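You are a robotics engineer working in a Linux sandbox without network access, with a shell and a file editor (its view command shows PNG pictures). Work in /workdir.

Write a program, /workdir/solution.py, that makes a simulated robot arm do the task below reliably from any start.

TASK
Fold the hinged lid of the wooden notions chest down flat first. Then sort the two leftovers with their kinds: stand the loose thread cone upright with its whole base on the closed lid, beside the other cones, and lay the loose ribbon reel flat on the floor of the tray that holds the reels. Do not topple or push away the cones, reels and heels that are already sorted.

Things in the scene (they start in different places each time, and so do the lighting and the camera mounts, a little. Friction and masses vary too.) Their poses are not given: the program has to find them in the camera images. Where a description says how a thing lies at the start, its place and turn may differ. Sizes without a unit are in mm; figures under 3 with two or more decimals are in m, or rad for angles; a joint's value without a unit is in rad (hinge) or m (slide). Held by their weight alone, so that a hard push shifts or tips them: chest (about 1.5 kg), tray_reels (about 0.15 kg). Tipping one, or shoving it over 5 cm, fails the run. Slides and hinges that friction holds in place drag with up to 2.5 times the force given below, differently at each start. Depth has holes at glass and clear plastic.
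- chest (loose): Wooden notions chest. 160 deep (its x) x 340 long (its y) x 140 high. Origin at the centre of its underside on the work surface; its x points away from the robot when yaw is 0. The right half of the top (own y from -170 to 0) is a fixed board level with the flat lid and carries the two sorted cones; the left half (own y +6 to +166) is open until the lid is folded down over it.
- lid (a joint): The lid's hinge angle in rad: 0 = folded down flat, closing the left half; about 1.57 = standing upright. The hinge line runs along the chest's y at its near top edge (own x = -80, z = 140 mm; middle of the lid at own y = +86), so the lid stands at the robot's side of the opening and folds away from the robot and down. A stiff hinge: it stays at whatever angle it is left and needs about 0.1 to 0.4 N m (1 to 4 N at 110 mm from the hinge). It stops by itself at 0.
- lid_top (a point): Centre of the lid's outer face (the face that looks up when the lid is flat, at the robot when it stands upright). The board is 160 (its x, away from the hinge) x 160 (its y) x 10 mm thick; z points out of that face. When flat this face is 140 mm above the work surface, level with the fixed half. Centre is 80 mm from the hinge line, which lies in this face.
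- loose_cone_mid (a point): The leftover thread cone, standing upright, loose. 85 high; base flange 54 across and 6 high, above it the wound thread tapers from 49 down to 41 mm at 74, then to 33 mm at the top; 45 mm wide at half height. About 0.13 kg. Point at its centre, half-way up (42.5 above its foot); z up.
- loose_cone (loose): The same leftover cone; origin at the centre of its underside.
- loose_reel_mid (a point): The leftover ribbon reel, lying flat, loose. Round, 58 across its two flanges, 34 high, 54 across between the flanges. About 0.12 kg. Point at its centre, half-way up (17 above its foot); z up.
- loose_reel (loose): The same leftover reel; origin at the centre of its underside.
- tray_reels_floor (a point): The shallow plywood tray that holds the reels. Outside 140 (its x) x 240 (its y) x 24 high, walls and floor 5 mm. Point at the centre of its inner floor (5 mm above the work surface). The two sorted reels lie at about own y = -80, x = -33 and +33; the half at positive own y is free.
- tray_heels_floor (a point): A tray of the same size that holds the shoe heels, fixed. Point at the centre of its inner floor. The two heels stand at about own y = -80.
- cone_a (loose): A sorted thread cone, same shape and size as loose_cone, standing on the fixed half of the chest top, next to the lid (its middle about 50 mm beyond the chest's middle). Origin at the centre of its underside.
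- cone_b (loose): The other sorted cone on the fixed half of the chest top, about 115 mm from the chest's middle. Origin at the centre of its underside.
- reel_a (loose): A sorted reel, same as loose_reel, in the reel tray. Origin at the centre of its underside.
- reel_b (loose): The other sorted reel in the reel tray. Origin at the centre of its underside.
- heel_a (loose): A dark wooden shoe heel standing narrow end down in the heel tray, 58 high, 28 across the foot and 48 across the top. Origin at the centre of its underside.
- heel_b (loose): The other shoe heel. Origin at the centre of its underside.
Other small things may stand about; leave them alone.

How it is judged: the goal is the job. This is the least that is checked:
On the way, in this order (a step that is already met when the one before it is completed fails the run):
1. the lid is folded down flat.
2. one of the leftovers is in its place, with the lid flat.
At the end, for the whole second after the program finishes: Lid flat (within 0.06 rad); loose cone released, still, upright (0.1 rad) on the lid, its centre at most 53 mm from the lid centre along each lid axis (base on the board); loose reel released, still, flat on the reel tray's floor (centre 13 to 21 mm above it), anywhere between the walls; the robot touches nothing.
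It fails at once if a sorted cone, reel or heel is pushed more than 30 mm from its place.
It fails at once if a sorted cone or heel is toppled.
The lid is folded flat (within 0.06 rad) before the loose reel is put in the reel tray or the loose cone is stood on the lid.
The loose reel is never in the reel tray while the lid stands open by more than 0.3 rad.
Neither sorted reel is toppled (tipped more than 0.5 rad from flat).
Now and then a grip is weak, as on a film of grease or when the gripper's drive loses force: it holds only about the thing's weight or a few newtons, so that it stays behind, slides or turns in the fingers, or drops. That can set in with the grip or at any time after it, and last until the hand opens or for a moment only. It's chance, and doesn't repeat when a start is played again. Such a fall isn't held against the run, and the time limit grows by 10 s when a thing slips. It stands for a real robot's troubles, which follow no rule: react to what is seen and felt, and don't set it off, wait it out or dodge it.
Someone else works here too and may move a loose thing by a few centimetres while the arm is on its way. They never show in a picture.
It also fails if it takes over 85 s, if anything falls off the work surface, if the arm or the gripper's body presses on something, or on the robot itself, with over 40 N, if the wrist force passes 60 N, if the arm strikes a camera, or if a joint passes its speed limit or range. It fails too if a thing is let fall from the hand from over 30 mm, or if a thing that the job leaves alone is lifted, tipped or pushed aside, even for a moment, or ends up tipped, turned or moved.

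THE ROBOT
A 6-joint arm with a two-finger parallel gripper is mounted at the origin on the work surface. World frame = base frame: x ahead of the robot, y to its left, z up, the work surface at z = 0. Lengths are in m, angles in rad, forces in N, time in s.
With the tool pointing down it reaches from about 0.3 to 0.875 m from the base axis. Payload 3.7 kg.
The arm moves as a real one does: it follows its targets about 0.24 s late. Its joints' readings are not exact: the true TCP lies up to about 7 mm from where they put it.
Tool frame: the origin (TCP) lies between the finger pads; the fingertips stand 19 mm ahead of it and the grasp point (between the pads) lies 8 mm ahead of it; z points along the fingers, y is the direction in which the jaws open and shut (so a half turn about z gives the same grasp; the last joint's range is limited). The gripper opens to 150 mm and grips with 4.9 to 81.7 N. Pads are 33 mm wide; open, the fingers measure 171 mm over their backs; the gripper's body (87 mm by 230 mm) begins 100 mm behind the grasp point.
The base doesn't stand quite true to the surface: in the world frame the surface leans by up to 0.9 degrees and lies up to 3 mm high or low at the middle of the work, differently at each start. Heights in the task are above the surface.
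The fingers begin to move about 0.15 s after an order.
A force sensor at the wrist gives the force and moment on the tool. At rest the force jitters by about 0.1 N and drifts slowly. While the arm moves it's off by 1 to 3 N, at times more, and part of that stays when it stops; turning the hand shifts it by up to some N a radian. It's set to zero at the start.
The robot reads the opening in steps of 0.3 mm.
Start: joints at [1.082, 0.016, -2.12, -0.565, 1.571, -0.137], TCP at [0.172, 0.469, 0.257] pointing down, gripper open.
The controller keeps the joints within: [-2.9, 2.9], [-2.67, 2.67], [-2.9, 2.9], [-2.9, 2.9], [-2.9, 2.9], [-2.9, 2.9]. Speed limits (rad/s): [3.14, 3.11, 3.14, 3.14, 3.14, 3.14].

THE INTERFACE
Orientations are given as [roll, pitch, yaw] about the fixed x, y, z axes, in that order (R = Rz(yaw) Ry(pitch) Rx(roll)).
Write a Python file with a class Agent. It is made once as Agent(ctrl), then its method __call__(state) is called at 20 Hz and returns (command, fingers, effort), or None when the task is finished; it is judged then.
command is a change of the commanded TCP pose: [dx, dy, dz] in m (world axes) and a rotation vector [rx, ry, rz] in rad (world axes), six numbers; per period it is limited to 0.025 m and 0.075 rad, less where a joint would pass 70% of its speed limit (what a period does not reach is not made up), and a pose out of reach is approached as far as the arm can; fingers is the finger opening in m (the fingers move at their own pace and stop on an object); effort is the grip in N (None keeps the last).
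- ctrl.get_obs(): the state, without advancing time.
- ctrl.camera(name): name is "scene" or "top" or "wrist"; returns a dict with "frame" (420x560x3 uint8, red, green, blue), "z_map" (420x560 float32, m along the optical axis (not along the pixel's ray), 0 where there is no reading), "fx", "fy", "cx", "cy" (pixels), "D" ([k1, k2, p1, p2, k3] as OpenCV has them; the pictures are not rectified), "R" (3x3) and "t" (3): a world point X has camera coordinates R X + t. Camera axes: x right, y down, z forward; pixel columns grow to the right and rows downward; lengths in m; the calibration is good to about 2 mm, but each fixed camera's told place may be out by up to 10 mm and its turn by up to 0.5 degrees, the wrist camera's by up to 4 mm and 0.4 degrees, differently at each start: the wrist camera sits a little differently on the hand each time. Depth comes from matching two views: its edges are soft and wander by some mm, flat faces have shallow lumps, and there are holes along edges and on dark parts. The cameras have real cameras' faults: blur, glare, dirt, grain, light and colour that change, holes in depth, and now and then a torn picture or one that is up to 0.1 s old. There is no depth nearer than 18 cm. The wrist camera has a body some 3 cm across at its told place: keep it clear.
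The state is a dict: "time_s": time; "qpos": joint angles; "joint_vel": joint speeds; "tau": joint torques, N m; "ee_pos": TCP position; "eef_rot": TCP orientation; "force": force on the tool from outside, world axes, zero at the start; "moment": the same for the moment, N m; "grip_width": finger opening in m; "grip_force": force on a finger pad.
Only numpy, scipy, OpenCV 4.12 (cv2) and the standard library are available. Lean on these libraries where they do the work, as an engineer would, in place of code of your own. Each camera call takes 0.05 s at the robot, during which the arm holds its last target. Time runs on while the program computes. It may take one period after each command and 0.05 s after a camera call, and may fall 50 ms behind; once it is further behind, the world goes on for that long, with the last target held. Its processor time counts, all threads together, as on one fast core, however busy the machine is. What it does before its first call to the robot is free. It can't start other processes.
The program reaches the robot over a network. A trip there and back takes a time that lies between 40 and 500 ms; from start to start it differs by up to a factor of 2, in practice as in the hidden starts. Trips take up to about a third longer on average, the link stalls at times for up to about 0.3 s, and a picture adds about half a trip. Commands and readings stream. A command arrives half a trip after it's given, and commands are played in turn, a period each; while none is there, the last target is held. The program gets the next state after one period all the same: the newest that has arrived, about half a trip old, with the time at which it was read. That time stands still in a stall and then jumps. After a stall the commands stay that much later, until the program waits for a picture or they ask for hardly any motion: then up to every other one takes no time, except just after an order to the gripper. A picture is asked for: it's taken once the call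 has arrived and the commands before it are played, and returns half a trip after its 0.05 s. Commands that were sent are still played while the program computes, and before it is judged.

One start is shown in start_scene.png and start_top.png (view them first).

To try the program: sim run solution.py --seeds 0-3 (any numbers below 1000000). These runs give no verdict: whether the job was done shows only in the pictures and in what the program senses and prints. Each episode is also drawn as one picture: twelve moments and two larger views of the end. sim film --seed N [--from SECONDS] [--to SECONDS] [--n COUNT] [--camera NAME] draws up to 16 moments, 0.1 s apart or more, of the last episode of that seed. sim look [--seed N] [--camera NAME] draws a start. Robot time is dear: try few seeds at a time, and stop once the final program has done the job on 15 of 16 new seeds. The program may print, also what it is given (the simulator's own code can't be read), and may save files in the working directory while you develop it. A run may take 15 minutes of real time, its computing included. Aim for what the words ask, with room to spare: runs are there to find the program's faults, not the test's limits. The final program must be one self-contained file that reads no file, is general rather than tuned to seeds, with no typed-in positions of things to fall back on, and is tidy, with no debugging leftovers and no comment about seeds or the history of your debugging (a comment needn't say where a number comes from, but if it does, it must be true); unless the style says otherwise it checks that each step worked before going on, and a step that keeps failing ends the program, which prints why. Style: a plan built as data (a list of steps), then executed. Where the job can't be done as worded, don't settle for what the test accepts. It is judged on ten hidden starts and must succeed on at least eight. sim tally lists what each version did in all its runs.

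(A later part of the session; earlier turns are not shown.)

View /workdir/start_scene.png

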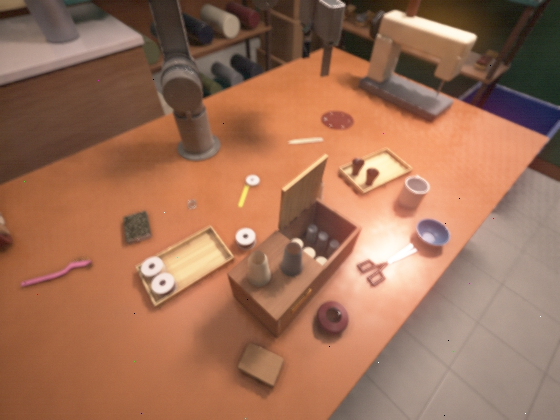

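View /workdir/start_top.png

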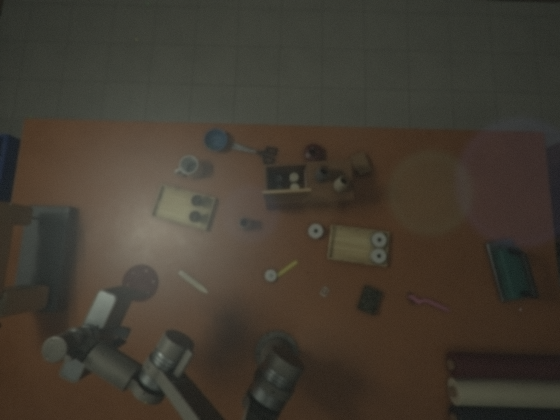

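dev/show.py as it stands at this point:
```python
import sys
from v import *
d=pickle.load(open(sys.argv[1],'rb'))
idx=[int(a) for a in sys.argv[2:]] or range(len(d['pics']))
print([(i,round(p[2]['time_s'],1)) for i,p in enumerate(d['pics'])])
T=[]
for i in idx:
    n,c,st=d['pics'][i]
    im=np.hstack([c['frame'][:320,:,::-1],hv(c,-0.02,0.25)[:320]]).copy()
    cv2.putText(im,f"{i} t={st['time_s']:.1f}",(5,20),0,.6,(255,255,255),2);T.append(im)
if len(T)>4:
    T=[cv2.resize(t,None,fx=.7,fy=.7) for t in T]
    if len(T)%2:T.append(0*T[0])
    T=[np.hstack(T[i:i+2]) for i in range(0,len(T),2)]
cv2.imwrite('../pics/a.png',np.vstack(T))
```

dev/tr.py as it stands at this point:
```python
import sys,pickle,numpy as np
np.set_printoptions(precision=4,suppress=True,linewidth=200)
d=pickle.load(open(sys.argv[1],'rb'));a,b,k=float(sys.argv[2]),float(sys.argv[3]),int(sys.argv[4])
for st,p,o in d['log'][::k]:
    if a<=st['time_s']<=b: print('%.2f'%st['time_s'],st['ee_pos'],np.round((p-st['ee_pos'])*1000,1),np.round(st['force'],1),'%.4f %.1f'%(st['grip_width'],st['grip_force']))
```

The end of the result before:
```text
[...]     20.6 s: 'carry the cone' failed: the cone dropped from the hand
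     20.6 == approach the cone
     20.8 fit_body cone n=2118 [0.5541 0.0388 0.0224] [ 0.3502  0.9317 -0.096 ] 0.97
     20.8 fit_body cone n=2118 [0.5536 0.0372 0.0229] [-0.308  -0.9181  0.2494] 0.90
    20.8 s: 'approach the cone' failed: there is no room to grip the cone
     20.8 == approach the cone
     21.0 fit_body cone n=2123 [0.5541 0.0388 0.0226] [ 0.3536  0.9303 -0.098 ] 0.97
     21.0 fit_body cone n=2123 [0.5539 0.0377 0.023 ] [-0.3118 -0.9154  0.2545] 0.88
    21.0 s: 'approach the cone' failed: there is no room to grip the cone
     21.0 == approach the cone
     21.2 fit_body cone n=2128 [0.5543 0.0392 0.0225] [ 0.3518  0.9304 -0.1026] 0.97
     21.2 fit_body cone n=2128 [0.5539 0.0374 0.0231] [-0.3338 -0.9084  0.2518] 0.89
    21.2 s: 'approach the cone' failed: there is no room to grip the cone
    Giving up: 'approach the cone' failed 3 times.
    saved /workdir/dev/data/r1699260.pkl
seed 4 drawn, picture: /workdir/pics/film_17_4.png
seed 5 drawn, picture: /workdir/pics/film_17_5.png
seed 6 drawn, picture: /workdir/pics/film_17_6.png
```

```bash
cd /workdir/dev; grep -E "^seed|match_pattern chest" o2.txt | awk '/^seed/{print;n=0;next} n++==3'; python3 show.py data/r1698853.pkl 4 8 9; cp ../pics/a.png ../pics/b.png;  python3 show.py data/r1699260.pkl 4 8 9; python3 -c "
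import cv2,numpy as np
a=cv2.imread('../pics/a.png');b=cv2.imread('../pics/b.png');cv2.imwrite('../pics/a.png',np.hstack([b[:,:560],a[:,:560]]))"; python3 tr.py data/r1709935.pkl 47.5 52 3
```

View /workdir/pics/a.png

View /workdir/pics/film_17_4.png

```text
seed 4: ran (68.49 s, 2.08 s of it while the program computed)
     10.9 match_pattern chest 0.701 -0.121 -0.11 0.80
seed 5: ran (21.47 s, 0.84 s of it while the program computed)
     11.9 match_pattern chest 0.630 -0.067 -0.06 0.78
seed 6: ran (22.71 s, 1.09 s of it while the program computed)
     12.8 match_pattern chest 0.686 0.066 -0.02 0.77
seed 4 drawn, picture: /workdir/pics/film_17_4.png
seed 5 drawn, picture: /workdir/pics/film_17_5.png
seed 6 drawn, picture: /workdir/pics/film_17_6.png
[(0, 0.4), (1, 0.6), (2, 3.2), (3, 4.9), (4, 11.9), (5, 13.7), (6, 15.4), (7, 17.1), (8, 19.2), (9, 19.4), (10, 19.5), (11, 19.8), (12, 20.0)]
[(0, 0.2), (1, 0.5), (2, 3.4), (3, 5.4), (4, 12.8), (5, 14.9), (6, 16.6), (7, 18.4), (8, 20.4), (9, 20.6), (10, 20.8), (11, 21.0), (12, 21.2)]
47.52 [ 0.7    -0.0368  0.2316] [ 0.8 -1.5 -3.4] [-0.   1.9 -3. ] 0.0453 29.8
47.88 [ 0.701  -0.0378  0.2297] [ 2.7 -2.2 -1.5] [ 0.7  2.  -2.2] 0.0453 29.8
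48.04 [ 0.7016 -0.0378  0.2295] [ 3.  -2.8 -2.4] [ 0.2  1.9 -1.9] 0.0453 29.8
48.19 [ 0.7036 -0.0385  0.2297] [ 1.1 -2.2 -7.2] [ 0.3  1.9 -1.8] 0.0453 29.8
48.34 [ 0.7045 -0.0395  0.2277] [  0.2  -1.1 -13.1] [ 0.7  1.4 -2.1] 0.0453 29.8
48.48 [ 0.7047 -0.04    0.2241] [ -0.1  -0.7 -19.6] [ 1.7  1.9 -2.2] 0.0453 29.8
48.60 [ 0.7049 -0.0401  0.2193] [ -0.2  -0.6 -22.7] [ 0.2  2.1 -2.4] 0.0453 29.8
48.60 [ 0.7049 -0.0401  0.2193] [ -0.2  -0.6 -27.2] [ 0.2  2.1 -2.4] 0.0453 29.8
48.94 [ 0.7048 -0.0402  0.2034] [ -0.2  -0.5 -12.4] [ 1.1  1.9 -2.5] 0.0453 29.8
49.09 [ 0.705  -0.0402  0.2002] [-0.4 -0.5 -9.3] [ 1.4  1.9 -2.5] 0.0453 29.8
49.24 [ 0.7049 -0.0402  0.1952] [-0.2 -0.5 -4.3] [ 0.4  1.5 -2.6] 0.0453 29.8
49.39 [ 0.7049 -0.0402  0.1926] [-0.2 -0.5 -2.4] [ 0.7  1.8 -2.2] 0.0453 29.8
49.54 [ 0.7049 -0.0402  0.1921] [-0.3 -0.5 -3. ] [ 1.   1.6 -2.3] 0.0453 29.8
49.69 [ 0.7049 -0.0402  0.1916] [-0.3 -0.5 -3.5] [ 0.9  1.6 -2.4] 0.0453 29.8
49.83 [ 0.7049 -0.0402  0.1906] [-0.3 -0.5 -3.5] [ 0.5  1.8 -2.1] 0.0453 29.8
49.99 [ 0.7049 -0.0402  0.1894] [-0.3 -0.5 -3.4] [ 0.6  1.5 -2.2] 0.0453 29.8
50.13 [ 0.7049 -0.0402  0.1884] [-0.3 -0.5 -3.4] [ 0.4  1.5 -2.6] 0.0453 29.8
50.27 [ 0.7049 -0.0402  0.1874] [-0.2 -0.5 -3.5] [ 0.4  1.8 -2.1] 0.0453 29.8
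50.44 [ 0.7049 -0.0402  0.1863] [-0.3 -0.5 -3.4] [ 0.7  1.5 -2.5] 0.0453 29.8
50.59 [ 0.7049 -0.0402  0.1852] [-0.2 -0.5 -3.4] [ 0.7  1.6 -2.3] 0.0453 29.8
50.74 [ 0.7049 -0.0402  0.1841] [-0.2 -0.5 -3.4] [ 0.6  1.4 -2.4] 0.0453 29.8
50.89 [ 0.7049 -0.0402  0.1831] [-0.3 -0.5 -2.3] [ 0.8  1.8 -2.4] 0.0453 29.8
51.04 [ 0.7051 -0.0403  0.1827] [-0.4 -0.4 -1.9] [0.5 1.1 0.3] 0.0453 29.9
51.19 [ 0.7051 -0.0403  0.1826] [-0.5 -0.3  0.7] [0.1 1.6 2.1] 0.0453 30.0
51.34 [ 0.7051 -0.0403  0.1824] [-0.5 -0.4  0.9] [ 0.7  1.4 -1. ] 0.0456 10.0
51.49 [ 0.7051 -0.0402  0.1822] [-0.5 -0.5  1.1] [ 0.8  1.8 -1.1] 0.0507 0.0
51.64 [ 0.705  -0.0402  0.1832] [-0.4 -0.5  0.1] [ 0.7  1.6 -1. ] 0.0712 0.0
51.79 [ 0.705  -0.0402  0.1838] [-6.6  5.   7.9] [ 0.8  1.8 -1. ] 0.0739 0.0
51.93 [ 0.7046 -0.0402  0.1841] [-22.   18.5  28.3] [ 0.7  1.9 -1.1] 0.0739 0.0
```

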